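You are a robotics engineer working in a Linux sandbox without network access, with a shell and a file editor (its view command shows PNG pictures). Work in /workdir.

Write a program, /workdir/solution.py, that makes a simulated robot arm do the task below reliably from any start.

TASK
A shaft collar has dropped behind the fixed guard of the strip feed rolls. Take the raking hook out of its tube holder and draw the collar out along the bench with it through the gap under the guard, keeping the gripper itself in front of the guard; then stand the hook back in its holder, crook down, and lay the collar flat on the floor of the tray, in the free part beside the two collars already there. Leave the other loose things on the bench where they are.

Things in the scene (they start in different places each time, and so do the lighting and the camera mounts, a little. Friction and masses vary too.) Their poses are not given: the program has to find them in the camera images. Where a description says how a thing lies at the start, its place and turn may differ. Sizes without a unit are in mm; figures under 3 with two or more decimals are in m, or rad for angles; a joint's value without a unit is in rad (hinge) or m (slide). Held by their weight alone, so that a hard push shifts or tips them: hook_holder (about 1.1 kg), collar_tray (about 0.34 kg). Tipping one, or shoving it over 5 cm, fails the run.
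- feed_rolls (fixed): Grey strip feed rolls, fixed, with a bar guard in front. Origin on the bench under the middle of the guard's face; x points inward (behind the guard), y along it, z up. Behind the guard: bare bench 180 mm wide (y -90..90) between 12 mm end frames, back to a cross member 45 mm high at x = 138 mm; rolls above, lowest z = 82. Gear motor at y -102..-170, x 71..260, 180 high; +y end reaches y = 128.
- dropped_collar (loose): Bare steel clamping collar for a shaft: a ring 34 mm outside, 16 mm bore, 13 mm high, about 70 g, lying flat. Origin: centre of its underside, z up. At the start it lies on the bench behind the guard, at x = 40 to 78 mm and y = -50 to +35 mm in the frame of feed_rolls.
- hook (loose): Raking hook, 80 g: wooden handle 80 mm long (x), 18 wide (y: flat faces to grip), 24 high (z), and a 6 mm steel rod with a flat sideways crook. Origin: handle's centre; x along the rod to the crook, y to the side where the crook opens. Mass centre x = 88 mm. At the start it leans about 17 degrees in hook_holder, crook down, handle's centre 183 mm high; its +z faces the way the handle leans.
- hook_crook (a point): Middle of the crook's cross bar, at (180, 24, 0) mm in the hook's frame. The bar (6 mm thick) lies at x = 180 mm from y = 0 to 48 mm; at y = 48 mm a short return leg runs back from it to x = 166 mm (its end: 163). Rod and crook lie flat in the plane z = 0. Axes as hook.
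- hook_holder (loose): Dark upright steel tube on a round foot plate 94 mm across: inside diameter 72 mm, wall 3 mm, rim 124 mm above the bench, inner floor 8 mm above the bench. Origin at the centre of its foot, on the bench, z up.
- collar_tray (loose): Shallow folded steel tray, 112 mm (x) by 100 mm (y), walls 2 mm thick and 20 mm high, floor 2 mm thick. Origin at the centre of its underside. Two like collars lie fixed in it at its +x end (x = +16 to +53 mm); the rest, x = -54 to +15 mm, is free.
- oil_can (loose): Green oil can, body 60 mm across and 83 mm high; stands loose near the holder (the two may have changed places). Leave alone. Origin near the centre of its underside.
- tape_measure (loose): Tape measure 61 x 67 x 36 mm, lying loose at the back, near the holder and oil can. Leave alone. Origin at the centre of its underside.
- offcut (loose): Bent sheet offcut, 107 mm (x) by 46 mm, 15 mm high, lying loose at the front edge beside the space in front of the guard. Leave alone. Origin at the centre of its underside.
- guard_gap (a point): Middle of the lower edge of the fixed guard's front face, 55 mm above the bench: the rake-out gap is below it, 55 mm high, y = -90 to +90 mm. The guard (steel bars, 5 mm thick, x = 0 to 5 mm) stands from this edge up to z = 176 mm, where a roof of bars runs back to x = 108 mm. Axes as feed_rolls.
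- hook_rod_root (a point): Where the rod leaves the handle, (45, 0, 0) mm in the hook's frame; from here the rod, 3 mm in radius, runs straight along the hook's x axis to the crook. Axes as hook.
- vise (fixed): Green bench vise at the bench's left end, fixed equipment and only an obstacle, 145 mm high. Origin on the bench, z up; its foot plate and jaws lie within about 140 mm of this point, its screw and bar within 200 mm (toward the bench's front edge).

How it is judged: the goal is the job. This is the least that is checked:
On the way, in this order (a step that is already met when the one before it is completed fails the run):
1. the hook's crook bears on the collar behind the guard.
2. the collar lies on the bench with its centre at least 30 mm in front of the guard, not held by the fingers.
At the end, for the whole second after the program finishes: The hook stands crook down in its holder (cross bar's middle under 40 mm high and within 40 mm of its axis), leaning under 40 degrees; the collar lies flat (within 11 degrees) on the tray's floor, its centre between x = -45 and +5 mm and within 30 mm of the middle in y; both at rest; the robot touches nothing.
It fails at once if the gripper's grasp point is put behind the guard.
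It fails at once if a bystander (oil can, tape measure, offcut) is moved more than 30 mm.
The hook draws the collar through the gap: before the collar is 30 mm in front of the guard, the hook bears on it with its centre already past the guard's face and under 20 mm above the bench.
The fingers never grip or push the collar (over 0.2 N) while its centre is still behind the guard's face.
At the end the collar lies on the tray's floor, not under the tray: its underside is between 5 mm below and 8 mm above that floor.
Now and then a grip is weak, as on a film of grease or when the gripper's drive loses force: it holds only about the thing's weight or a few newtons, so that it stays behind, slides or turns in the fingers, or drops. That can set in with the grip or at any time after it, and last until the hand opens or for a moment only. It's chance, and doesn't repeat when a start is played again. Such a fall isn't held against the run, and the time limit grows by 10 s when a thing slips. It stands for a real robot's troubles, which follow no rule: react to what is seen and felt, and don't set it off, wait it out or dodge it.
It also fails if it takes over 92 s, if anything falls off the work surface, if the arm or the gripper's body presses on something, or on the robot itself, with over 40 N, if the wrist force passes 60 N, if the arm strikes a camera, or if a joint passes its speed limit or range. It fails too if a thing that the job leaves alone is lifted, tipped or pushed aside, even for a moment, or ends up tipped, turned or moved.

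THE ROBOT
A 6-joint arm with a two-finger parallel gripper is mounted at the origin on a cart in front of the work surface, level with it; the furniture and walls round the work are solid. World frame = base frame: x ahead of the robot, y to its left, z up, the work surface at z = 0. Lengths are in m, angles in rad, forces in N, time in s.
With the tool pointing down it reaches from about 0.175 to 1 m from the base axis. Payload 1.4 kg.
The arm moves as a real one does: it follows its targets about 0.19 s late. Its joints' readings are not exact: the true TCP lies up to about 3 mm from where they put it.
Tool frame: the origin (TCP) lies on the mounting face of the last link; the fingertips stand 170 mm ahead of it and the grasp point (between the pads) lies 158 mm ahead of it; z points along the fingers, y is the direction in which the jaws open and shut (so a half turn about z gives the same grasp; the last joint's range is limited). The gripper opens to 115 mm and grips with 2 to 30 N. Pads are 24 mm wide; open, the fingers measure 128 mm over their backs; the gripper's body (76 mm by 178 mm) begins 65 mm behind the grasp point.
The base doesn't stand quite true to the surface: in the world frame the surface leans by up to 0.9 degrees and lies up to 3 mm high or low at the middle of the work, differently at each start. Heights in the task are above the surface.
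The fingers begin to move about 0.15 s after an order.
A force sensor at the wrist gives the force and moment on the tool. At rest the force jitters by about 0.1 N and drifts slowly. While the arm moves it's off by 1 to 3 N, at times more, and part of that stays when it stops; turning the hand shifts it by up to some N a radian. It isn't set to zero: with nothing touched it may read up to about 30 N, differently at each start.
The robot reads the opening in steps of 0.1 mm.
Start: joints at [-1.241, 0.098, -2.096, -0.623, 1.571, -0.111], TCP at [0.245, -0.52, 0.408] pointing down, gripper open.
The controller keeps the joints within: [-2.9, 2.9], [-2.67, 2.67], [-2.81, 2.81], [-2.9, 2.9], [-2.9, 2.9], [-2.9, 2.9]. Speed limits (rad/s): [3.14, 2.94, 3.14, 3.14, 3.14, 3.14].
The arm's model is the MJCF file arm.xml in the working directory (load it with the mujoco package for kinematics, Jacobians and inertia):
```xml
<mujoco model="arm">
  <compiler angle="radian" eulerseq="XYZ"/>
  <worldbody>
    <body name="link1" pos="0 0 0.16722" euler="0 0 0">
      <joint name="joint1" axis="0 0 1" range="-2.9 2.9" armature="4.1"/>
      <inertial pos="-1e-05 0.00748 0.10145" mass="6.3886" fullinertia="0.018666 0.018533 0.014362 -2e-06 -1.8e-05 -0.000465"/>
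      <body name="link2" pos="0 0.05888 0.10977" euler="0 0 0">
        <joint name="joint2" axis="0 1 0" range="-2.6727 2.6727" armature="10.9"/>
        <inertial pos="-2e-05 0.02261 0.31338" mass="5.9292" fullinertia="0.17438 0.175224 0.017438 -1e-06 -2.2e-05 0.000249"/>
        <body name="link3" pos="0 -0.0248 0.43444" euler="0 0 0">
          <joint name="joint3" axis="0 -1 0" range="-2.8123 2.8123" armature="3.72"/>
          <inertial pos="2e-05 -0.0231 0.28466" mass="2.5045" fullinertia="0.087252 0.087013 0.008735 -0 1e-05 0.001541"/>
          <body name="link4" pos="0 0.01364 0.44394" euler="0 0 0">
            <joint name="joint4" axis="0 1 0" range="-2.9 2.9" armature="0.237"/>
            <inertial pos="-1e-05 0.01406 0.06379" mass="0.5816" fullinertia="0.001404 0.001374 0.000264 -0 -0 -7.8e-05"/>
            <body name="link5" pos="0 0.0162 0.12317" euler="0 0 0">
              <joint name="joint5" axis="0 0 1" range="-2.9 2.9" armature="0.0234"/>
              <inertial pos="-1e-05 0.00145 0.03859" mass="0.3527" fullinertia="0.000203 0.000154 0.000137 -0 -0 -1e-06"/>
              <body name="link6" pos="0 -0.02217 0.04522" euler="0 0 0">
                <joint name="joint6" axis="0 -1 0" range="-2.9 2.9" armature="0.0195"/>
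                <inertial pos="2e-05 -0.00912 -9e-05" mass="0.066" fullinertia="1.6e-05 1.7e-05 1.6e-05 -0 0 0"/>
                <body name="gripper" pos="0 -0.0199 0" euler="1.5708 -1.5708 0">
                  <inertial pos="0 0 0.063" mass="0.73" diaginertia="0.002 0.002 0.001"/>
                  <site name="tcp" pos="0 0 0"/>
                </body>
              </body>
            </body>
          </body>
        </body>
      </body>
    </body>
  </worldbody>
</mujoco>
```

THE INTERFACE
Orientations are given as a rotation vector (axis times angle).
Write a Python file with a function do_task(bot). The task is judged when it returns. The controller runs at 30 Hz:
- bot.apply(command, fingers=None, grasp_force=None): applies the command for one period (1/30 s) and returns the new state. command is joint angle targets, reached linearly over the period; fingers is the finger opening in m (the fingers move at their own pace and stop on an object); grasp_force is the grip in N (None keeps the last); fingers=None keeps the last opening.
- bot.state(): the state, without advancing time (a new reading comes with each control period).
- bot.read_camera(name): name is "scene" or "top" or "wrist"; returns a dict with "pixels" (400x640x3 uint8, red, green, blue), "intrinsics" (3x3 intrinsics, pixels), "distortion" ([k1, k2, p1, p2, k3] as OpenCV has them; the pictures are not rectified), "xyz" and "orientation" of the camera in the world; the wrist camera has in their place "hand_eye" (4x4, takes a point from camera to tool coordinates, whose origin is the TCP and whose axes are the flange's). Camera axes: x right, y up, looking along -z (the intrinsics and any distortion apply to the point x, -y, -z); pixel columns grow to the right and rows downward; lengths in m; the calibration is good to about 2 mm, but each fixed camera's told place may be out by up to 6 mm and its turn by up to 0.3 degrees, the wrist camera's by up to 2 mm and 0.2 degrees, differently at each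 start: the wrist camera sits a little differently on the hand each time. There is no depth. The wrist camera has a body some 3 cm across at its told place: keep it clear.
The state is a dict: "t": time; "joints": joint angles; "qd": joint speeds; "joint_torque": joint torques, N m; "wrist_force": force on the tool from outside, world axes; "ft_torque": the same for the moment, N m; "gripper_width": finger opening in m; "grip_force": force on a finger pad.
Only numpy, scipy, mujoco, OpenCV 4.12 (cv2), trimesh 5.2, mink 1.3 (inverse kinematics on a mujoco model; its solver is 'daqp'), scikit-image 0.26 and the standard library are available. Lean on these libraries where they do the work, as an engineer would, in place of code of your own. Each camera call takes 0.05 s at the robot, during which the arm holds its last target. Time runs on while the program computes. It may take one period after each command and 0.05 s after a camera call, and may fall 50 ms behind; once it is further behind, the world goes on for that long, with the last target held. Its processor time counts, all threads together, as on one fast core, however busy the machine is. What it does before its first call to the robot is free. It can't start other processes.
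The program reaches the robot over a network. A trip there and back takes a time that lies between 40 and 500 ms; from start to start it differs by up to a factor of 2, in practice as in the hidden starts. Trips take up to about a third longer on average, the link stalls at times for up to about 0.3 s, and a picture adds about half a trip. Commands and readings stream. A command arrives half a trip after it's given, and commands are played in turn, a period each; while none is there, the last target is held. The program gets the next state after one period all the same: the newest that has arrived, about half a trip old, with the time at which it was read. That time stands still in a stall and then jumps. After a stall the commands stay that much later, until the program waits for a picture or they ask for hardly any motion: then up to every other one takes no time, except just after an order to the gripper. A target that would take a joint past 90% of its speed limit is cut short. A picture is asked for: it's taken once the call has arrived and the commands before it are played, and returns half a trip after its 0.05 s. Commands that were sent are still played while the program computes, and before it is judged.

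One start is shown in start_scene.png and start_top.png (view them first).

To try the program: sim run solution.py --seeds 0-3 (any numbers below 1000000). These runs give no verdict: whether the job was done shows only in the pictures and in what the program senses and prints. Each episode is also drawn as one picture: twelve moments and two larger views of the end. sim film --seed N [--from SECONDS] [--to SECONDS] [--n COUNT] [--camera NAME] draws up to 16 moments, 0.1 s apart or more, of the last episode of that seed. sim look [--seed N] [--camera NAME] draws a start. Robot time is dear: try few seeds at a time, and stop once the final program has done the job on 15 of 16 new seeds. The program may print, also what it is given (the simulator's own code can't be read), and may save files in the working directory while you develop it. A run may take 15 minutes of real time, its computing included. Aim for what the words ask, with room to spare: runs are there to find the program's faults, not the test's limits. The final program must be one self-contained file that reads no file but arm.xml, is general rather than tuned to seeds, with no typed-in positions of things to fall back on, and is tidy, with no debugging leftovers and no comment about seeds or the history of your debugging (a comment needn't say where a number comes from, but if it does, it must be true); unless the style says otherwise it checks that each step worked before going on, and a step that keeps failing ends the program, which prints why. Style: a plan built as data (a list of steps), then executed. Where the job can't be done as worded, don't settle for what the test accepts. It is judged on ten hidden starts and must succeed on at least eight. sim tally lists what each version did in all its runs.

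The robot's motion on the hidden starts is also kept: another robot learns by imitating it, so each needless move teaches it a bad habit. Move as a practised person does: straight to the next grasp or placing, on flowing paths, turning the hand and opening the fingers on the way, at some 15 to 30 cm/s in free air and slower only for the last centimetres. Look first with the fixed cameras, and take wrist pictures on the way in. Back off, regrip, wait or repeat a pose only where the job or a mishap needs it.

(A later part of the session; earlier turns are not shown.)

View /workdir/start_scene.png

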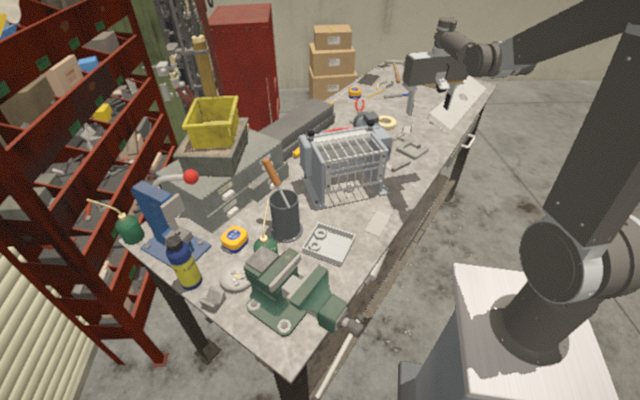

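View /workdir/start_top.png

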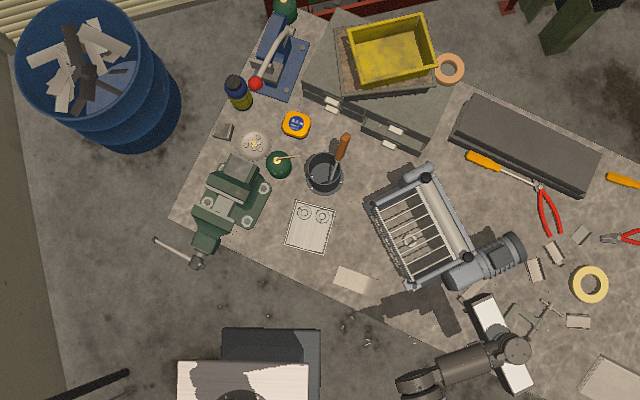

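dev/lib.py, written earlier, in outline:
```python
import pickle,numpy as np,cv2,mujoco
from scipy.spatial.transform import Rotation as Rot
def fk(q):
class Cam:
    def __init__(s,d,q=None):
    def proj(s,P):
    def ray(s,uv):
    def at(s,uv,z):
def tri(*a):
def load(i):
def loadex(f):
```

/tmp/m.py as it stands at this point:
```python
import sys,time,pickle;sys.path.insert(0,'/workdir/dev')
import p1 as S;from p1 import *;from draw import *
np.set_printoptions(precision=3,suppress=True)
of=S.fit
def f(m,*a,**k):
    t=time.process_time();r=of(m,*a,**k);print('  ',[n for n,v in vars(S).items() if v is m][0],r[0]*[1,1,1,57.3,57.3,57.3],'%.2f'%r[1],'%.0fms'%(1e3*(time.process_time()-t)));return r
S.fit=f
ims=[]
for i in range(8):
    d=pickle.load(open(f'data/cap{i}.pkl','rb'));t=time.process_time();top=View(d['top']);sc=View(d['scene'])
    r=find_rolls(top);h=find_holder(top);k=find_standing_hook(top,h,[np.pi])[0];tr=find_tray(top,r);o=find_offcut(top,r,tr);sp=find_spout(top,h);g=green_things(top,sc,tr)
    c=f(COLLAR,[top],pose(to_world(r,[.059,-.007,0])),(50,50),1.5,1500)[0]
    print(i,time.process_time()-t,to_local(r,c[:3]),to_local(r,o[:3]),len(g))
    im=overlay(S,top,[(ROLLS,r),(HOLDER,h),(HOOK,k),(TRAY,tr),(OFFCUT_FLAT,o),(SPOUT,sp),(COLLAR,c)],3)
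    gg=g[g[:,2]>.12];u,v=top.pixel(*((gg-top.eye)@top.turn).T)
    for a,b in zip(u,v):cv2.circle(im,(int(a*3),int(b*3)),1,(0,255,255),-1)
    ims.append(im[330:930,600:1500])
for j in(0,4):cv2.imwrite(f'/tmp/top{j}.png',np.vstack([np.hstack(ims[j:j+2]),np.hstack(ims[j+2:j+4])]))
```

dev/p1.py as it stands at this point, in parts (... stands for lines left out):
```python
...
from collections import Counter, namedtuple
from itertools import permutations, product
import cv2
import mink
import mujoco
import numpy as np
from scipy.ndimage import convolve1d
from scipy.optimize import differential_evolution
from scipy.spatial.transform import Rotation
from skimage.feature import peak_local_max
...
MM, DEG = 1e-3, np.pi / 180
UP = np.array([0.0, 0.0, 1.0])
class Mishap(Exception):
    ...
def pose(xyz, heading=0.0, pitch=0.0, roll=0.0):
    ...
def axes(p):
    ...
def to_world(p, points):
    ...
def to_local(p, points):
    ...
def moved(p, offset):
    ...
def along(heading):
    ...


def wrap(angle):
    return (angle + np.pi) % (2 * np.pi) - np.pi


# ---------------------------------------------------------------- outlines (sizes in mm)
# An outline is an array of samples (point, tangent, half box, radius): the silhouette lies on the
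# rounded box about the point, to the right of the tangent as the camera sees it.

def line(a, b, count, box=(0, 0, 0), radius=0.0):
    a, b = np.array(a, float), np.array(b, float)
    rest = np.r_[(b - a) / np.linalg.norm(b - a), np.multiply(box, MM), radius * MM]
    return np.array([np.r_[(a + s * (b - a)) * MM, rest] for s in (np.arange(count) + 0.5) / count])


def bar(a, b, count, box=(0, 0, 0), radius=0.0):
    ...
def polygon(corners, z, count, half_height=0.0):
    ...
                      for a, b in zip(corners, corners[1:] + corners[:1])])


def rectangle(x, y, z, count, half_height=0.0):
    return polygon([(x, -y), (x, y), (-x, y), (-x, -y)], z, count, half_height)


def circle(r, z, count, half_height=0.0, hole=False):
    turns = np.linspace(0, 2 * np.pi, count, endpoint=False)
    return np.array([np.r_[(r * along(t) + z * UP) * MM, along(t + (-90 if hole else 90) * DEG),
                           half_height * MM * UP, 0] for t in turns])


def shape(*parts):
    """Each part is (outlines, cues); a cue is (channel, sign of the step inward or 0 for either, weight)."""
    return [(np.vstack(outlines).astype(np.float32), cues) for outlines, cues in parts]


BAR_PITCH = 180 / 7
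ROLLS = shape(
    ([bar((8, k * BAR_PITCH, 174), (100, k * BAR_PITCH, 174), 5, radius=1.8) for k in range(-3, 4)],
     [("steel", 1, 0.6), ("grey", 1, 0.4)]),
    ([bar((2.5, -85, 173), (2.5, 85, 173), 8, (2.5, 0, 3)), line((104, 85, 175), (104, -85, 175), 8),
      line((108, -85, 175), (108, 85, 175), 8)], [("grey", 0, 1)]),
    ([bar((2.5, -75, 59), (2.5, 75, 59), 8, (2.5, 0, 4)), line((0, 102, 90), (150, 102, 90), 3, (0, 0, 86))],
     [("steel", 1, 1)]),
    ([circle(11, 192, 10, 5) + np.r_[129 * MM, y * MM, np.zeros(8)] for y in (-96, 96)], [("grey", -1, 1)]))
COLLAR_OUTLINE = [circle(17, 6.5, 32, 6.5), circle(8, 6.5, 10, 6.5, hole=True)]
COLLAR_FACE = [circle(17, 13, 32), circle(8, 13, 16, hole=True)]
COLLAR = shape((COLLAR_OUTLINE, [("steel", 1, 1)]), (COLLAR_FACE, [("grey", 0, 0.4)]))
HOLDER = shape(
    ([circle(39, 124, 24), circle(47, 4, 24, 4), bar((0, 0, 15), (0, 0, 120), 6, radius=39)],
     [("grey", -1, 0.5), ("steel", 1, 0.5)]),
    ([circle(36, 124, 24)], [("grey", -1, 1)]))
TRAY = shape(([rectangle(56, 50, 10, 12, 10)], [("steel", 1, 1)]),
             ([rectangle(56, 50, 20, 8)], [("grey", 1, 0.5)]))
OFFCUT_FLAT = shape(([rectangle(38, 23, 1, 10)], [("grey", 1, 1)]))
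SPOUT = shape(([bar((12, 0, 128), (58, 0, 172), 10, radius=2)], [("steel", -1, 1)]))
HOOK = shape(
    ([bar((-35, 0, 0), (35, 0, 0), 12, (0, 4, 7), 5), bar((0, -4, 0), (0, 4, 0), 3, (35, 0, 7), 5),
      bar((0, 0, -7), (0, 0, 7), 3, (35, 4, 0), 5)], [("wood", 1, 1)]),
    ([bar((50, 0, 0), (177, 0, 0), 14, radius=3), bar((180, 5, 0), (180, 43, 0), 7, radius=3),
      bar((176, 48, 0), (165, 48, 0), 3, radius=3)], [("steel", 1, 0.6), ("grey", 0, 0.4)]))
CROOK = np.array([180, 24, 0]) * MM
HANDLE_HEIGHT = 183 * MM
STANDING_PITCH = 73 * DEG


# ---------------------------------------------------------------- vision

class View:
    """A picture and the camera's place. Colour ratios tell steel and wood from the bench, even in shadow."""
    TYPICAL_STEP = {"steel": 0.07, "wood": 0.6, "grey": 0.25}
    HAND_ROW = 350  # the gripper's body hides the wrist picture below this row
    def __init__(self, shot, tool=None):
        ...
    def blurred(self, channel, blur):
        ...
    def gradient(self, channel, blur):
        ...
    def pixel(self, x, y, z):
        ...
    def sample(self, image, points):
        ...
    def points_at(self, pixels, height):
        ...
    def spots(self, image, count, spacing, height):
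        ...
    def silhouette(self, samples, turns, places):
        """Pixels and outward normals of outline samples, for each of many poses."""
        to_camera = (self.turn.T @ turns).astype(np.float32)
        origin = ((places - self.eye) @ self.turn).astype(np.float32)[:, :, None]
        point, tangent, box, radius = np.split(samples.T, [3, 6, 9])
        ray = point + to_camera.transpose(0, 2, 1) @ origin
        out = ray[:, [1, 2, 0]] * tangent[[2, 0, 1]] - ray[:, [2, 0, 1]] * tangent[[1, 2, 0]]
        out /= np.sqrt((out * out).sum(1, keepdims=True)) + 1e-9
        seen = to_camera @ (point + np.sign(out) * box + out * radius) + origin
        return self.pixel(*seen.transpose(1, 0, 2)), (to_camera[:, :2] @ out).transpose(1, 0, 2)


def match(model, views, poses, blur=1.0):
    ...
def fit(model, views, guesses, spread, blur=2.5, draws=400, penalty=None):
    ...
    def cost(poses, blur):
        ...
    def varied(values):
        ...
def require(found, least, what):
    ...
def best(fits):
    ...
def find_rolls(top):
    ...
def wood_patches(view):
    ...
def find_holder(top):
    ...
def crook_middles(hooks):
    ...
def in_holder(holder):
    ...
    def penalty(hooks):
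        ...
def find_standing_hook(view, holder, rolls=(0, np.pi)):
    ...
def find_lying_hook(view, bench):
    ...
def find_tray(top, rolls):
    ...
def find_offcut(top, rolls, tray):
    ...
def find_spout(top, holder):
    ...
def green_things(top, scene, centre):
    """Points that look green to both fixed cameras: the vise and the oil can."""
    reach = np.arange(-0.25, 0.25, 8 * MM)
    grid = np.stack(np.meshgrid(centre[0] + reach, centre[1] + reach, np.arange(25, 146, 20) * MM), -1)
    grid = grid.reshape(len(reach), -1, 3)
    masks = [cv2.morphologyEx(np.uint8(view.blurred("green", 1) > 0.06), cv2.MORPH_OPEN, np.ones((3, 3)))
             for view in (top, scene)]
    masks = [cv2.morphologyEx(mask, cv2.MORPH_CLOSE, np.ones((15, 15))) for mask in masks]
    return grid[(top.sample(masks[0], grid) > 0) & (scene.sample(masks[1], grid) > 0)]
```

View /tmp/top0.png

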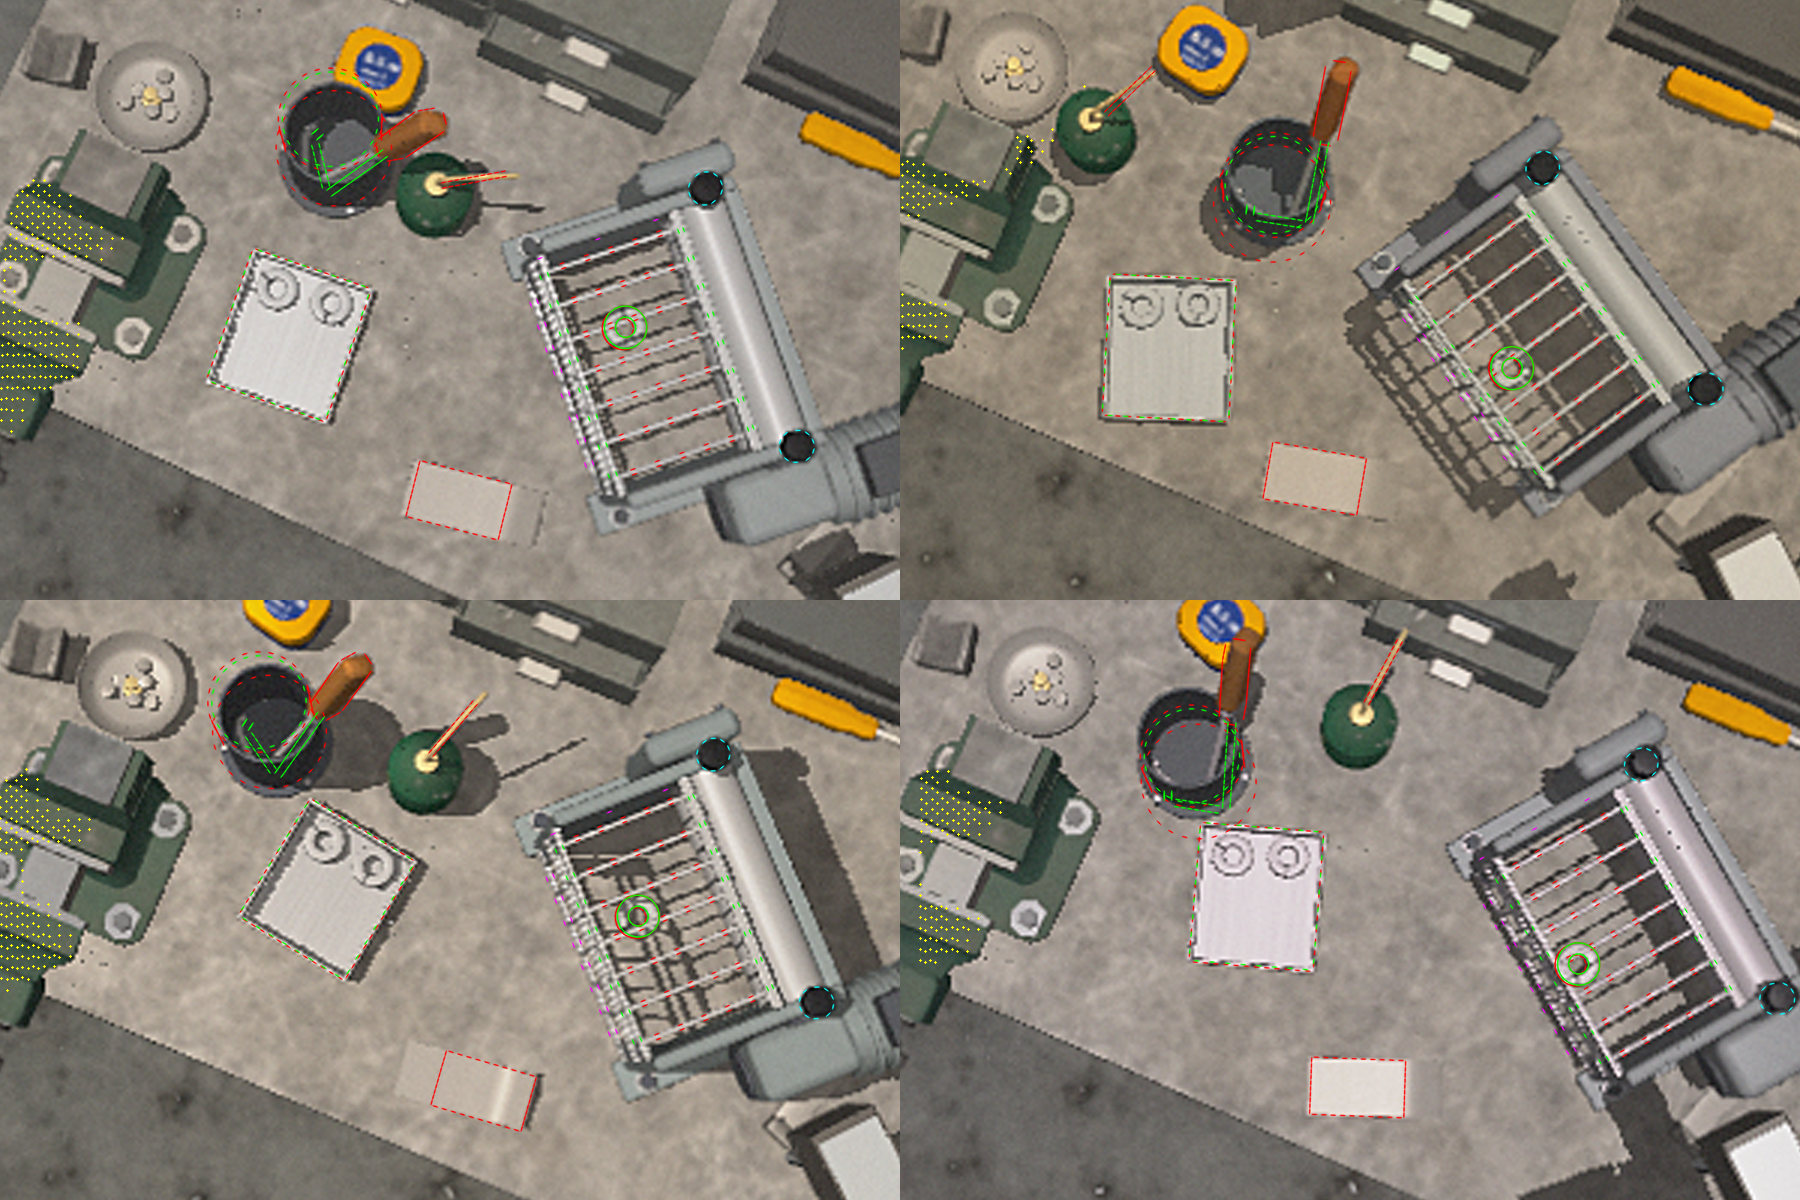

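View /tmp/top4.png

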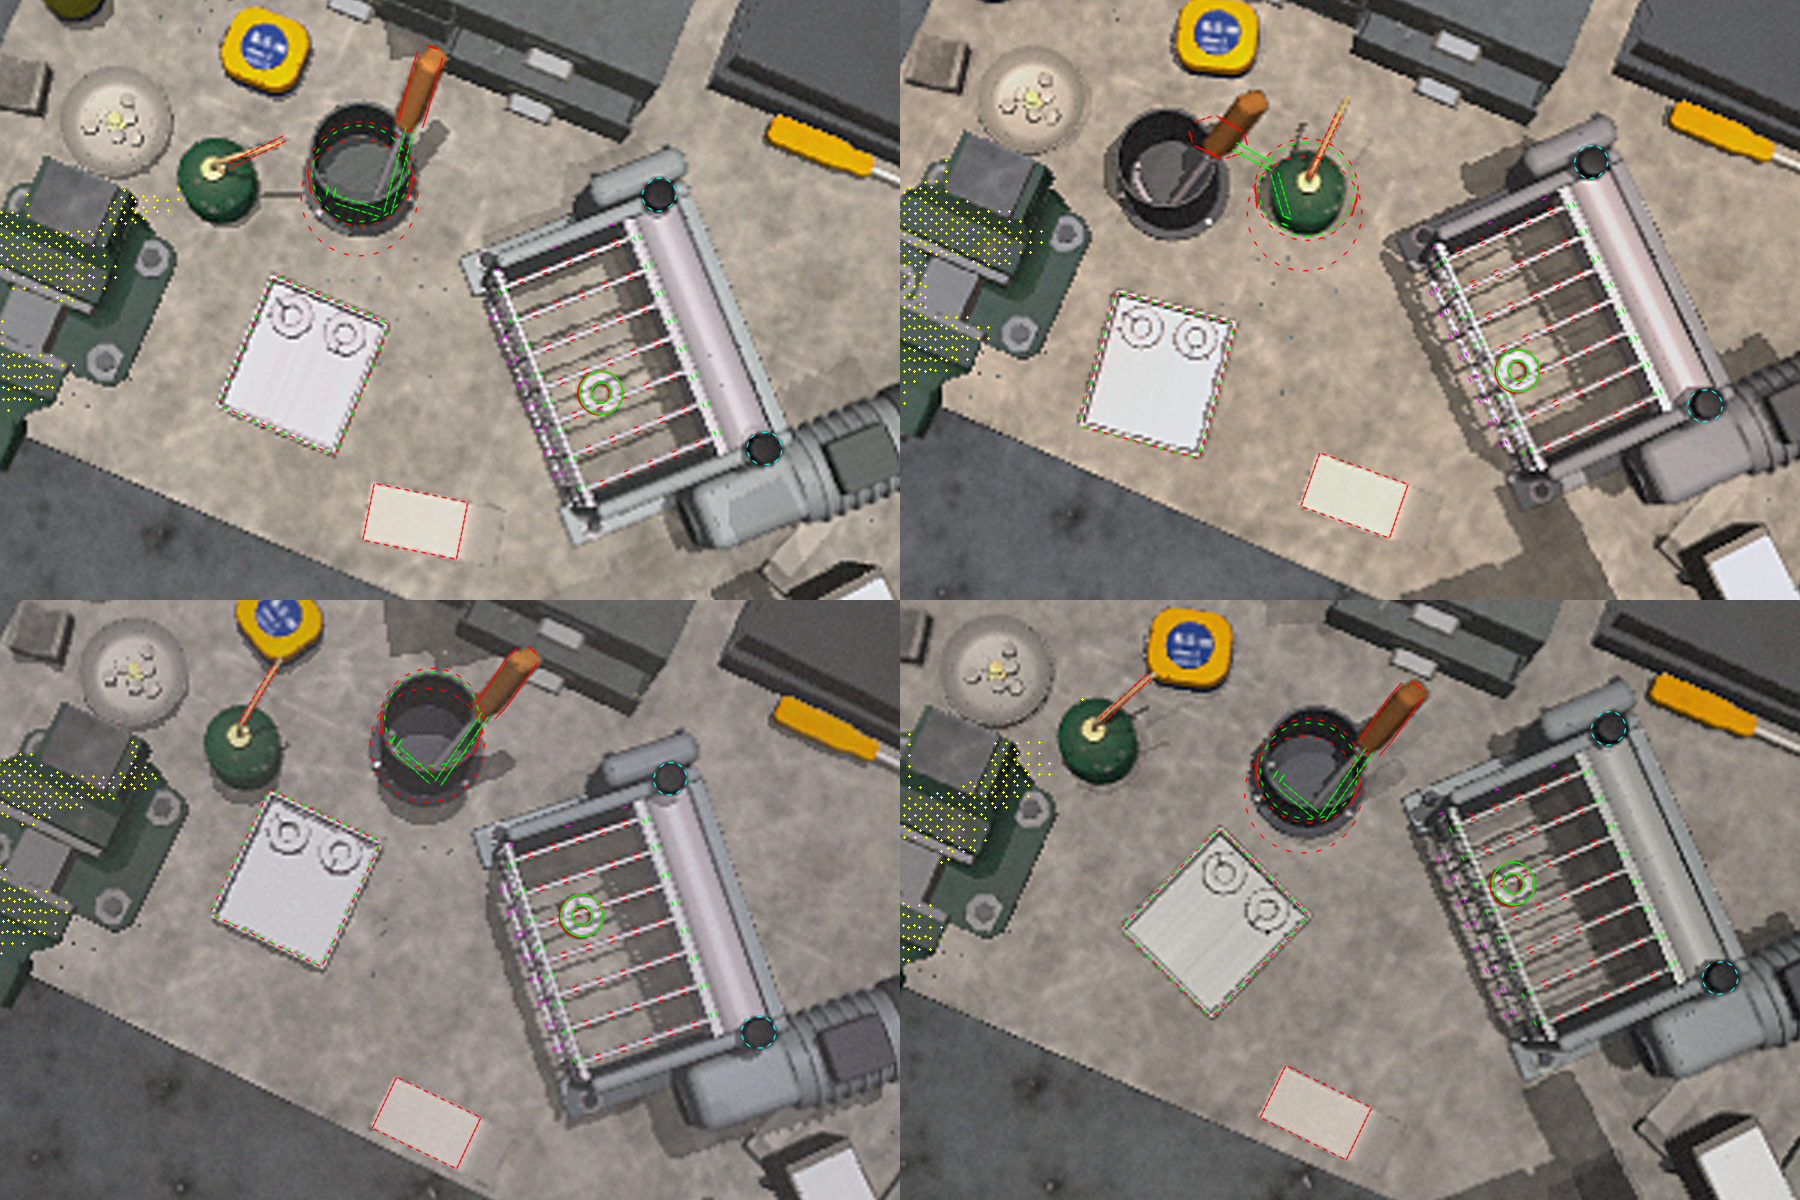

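```bash
cd /workdir; python - <<'E'
s=open('dev/p1.py').read()
def rep(a,b):
    global s
    assert a in s,a
    s=s.replace(a,b)
rep('''# An outline is an array of samples (point, tangent, half box, radius): the silhouette lies on the
# rounded box about the point, to the right of the tangent as the camera sees it.''',
'''# An outline is an array of samples (point, tangent, half box, radius, side): the silhouette lies on the
# rounded box about the point, to the right of the tangent as the camera sees it. A sample with a side
# counts only on the thing's far (1) or near (-1) side.''')
rep("radius * MM]","radius * MM, 0]")
rep("def circle(r, z, count, half_height=0.0, hole=False):","def circle(r, z, count, half_height=0.0, hole=False, side=0, centre=(0, 0)):")
rep("np.r_[(r * along(t) + z * UP) * MM, along","np.r_[(r * along(t) + [*centre, z]) * MM, along")
rep("half_height * MM * UP, 0]","half_height * MM * UP, 0, side]")
rep("circle(11, 192, 10, 5) + np.r_[129 * MM, y * MM, np.zeros(8)]","circle(11, 192, 10, 5, centre=(129, y))")
a=s.index("HOLDER = shape(");b=s.index("TRAY = ")
s=s[:a]+'''HOLDER = shape(
    ([circle(39, 124, 32, side=1), circle(47, 4, 32, 4, side=-1), bar((0, 0, 40), (0, 0, 120), 3, radius=39)],
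     [("grey", -1, 0.5), ("steel", 1, 0.5), ("green", -1, 0.3)]),
    ([circle(39, 124, 32, side=-1), circle(36, 124, 32, hole=True, side=1)], [("grey", 1, 0.5)]))
'''+s[b:]
rep("point, tangent, box, radius = np.split(samples.T, [3, 6, 9])","point, tangent, box, radius, side = np.split(samples.T, [3, 6, 9, 10])")
rep("        return self.pixel(*seen.transpose(1, 0, 2)), (to_camera[:, :2] @ out).transpose(1, 0, 2)",
"        normal = to_camera[:, :2] @ out * (side * out[:, 2:] >= 0)\n        return self.pixel(*seen.transpose(1, 0, 2)), normal.transpose(1, 0, 2)")
rep('"grey": 0.25}','"grey": 0.25, "green": 0.6}')
a=s.index("    masks = [cv2.morph");b=s.index("    return grid[(top")
s=s[:a]+'''    masks = []
    for view, step in ((top, 0.12), (scene, 0.07)):
        green = view.blurred("green", 1)
        mask = cv2.morphologyEx(np.uint8(green > np.median(green) + step), cv2.MORPH_OPEN, np.ones((3, 3)))
        masks.append(cv2.dilate(cv2.morphologyEx(mask, cv2.MORPH_CLOSE, np.ones((15, 15))), np.ones((5, 5))))
'''+s[b:]
open('dev/p1.py','w').write(s)
E
cat >> /tmp/m.py <<'E'
import lib
ims=[]
for fn in(3861,4033):
    out,log=pickle.load(open(f'data/ex_{fn}.pkl','rb'));top=View(out[0][0]);W=[View(d,lib.fk(q)) for d,q in out[2:]]
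    print('----');r=find_rolls(top);h=find_holder(top);k=find_standing_hook(top,h,[np.pi])[0];tr=find_tray(top,r)
    for i in(1,2,3,5):
        w=W[i];print('view',i)
        r2=f(ROLLS,[w],r,(14,14,7,3))[0];h2=f(HOLDER,[w],h,(14,14,7))[0];k2=f(HOOK,[w],k,(14,14,7,15,5))[0];t2=f(TRAY,[w],tr,(14,14,7,4))[0]
        c=f(COLLAR,[w],pose(to_world(r2,[.059,-.007,0])),(50,50),2,1500)[0];print(to_local(r2,c[:3]))
        if i in(1,3):ims.append(overlay(S,w,[(ROLLS,r2),(HOLDER,h2),(HOOK,k2),(TRAY,t2),(COLLAR,c)],2)[:600,:1000])
    f(HOOK,[W[1],W[3]],k,(14,14,7,15,5));f(HOOK,[W[1],W[2],W[3]],k,(14,14,7,15,5));f(HOLDER,[W[1],W[3]],h,(14,14,7))
cv2.imwrite('/tmp/a.png',np.vstack([np.hstack(ims[:2]),np.hstack(ims[2:])]))
E
OMP_NUM_THREADS=1 python /tmp/m.py > /tmp/o.txt; sed '/----/q' /tmp/o.txt | grep -E 'HOOK|HOLDER'; sed -n '/----/,$p' /tmp/o.txt
```

View /tmp/top4.png

View /tmp/a.png

```text
   HOLDER [ 0.642 -0.163  0.     0.     0.     0.   ] 0.21 54ms
   HOOK [  0.626  -0.218   0.183 103.837  69.796 180.013] 0.49 82ms
   HOLDER [ 0.583 -0.215  0.     0.     0.     0.   ] 0.22 58ms
   HOOK [  0.622  -0.257   0.18  163.488  68.048 180.013] 0.46 96ms
   HOLDER [ 0.645 -0.128  0.     0.     0.     0.   ] 0.23 54ms
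   HOOK [  0.649  -0.187   0.18  121.701  67.832 180.013] 0.53 96ms
   HOLDER [ 0.619 -0.143  0.     0.     0.     0.   ] 0.22 60ms
   HOOK [  0.653  -0.183   0.181 166.461  70.654 180.013] 0.47 94ms
   HOLDER [ 0.631 -0.209  0.     0.     0.     0.   ] 0.22 63ms
   HOOK [  0.664  -0.251   0.179 161.381  68.447 180.013] 0.46 98ms
   HOLDER [ 0.615 -0.129  0.     0.     0.     0.   ] 0.21 50ms
   HOOK [  0.627  -0.186   0.182 138.361  69.318 180.013] 0.46 85ms
   HOLDER [ 0.631 -0.257  0.     0.     0.     0.   ] 0.20 52ms
   HOOK [  0.65   -0.309   0.181 140.227  68.714 180.013] 0.43 85ms
   HOLDER [ 0.599 -0.263  0.     0.     0.     0.   ] 0.22 57ms
   HOOK [  0.614  -0.314   0.181 140.457  68.641 180.013] 0.50 88ms
----
   ROLLS [  0.456  -0.338   0.    -71.602   0.      0.   ] 0.49 82ms
   HOLDER [ 0.642 -0.163  0.     0.     0.     0.   ] 0.21 59ms
   HOOK [  0.628  -0.22    0.179 103.13   68.157 180.013] 0.50 92ms
   TRAY [  0.496  -0.127   0.    -19.211   0.      0.   ] 0.56 74ms
   TRAY [  0.497  -0.127   0.    -18.729   0.      0.   ] 0.56 31ms
view 1
   ROLLS [  0.451  -0.339  -0.002 -71.235   0.      0.   ] 0.41 89ms
   HOLDER [ 0.636 -0.163 -0.003  0.     0.     0.   ] 0.18 53ms
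   HOOK [  0.626  -0.218   0.172  96.988  63.16  180.013] 0.34 81ms
   TRAY [  0.489  -0.13    0.007 -19.867   0.      0.   ] 0.32 57ms
   COLLAR [ 0.5   -0.397 -0.002  0.     0.     0.   ] 0.54 42ms
[0.07  0.028 0.   ]
view 2
   ROLLS [  0.452  -0.342   0.001 -71.526   0.      0.   ] 0.12 95ms
   HOLDER [ 0.637 -0.167 -0.007  0.     0.     0.   ] 0.17 54ms
   HOOK [  0.624  -0.223   0.177 103.474  67.369 180.013] 0.42 79ms
   TRAY [  0.49   -0.13    0.007 -18.63    0.      0.   ] 0.51 55ms
   COLLAR [ 0.503 -0.397  0.001  0.     0.     0.   ] 0.27 42ms
[0.068 0.031 0.   ]
view 3
   ROLLS [  0.454  -0.344  -0.002 -71.394   0.      0.   ] 0.26 88ms
   HOLDER [ 0.638 -0.168  0.001  0.     0.     0.   ] 0.18 53ms
   HOOK [  0.628  -0.225   0.174 101.864  68.798 180.013] 0.35 78ms
   TRAY [  0.495  -0.135  -0.007 -19.131   0.      0.   ] 0.21 57ms
   COLLAR [ 0.503 -0.402 -0.002  0.     0.     0.   ] 0.46 42ms
[0.071 0.028 0.   ]
view 5
   ROLLS [  0.442  -0.343  -0.002 -71.829   0.      0.   ] 0.06 100ms
   HOLDER [ 0.636 -0.164  0.001  0.     0.     0.   ] 0.09 61ms
   HOOK [  0.617  -0.206   0.175 117.964  65.934 180.013] 0.11 84ms
   TRAY [  0.49   -0.128   0.005 -18.492   0.      0.   ] 0.37 57ms
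   COLLAR [ 0.501 -0.395 -0.002  0.     0.     0.   ] 0.40 42ms
[0.068 0.04  0.   ]
   HOOK [  0.624  -0.221   0.18   99.488  64.651 180.013] 0.29 109ms
   HOOK [  0.623  -0.221   0.181 104.473  63.244 180.013] 0.31 156ms
   HOLDER [ 0.634 -0.168  0.005  0.     0.     0.   ] 0.16 87ms
----
   ROLLS [  0.416  -0.349   0.    -55.132   0.      0.   ] 0.53 50ms
   HOLDER [ 0.583 -0.215  0.     0.     0.     0.   ] 0.22 37ms
   HOOK [  0.622  -0.257   0.18  163.037  67.508 180.013] 0.45 61ms
   TRAY [ 0.45  -0.128  0.    -2.937  0.     0.   ] 0.52 55ms
   TRAY [ 0.453 -0.128  0.    -3.886  0.     0.   ] 0.56 25ms
view 1
   ROLLS [  0.419  -0.355   0.001 -54.999   0.      0.   ] 0.41 62ms
   HOLDER [ 0.586 -0.221 -0.007  0.     0.     0.   ] 0.19 34ms
   HOOK [  0.628  -0.262   0.173 153.493  70.753 180.013] 0.35 52ms
   TRAY [ 0.455 -0.135  0.006 -2.274  0.     0.   ] 0.25 51ms
   COLLAR [ 0.435 -0.407  0.001  0.     0.     0.   ] 0.54 26ms
[ 0.052 -0.017  0.   ]
view 2
   ROLLS [  0.415  -0.363  -0.006 -54.963   0.      0.   ] 0.14 61ms
   HOLDER [ 0.584 -0.226 -0.006  0.     0.     0.   ] 0.17 37ms
   HOOK [  0.625  -0.263   0.173 150.711  63.358 180.013] 0.24 54ms
   TRAY [ 0.455 -0.137  0.007 -2.696  0.     0.   ] 0.50 39ms
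   COLLAR [ 0.407 -0.42  -0.006  0.     0.     0.   ] 0.30 30ms
[ 0.042 -0.039  0.   ]
view 3
   ROLLS [  0.418  -0.363  -0.    -54.16    0.      0.   ] 0.26 62ms
   HOLDER [ 0.586 -0.227 -0.003  0.     0.     0.   ] 0.23 33ms
   HOOK [  0.618  -0.263   0.18  166.124  62.593 180.013] 0.26 52ms
   TRAY [ 0.458 -0.141 -0.005 -2.813  0.     0.   ] 0.14 41ms
   COLLAR [ 0.436 -0.415 -0.     0.     0.     0.   ] 0.44 30ms
[ 0.052 -0.015  0.   ]
view 5
   ROLLS [  0.425  -0.353  -0.001 -55.31    0.      0.   ] 0.04 64ms
   HOLDER [ 0.586 -0.222 -0.003  0.     0.     0.   ] 0.19 36ms
   HOOK [  0.608  -0.253   0.176 170.242  64.    180.013] 0.15 56ms
   TRAY [ 0.457 -0.135  0.002 -3.042  0.     0.   ] 0.36 37ms
   COLLAR [ 0.436 -0.406 -0.001  0.     0.     0.   ] 0.36 31ms
[ 0.05 -0.02  0.  ]
   HOOK [  0.625  -0.262   0.176 157.797  71.658 180.013] 0.28 73ms
   HOOK [  0.619  -0.263   0.18  166.63   62.508 180.013] 0.25 98ms
   HOLDER [ 0.584 -0.224  0.006  0.     0.     0.   ] 0.16 49ms
```

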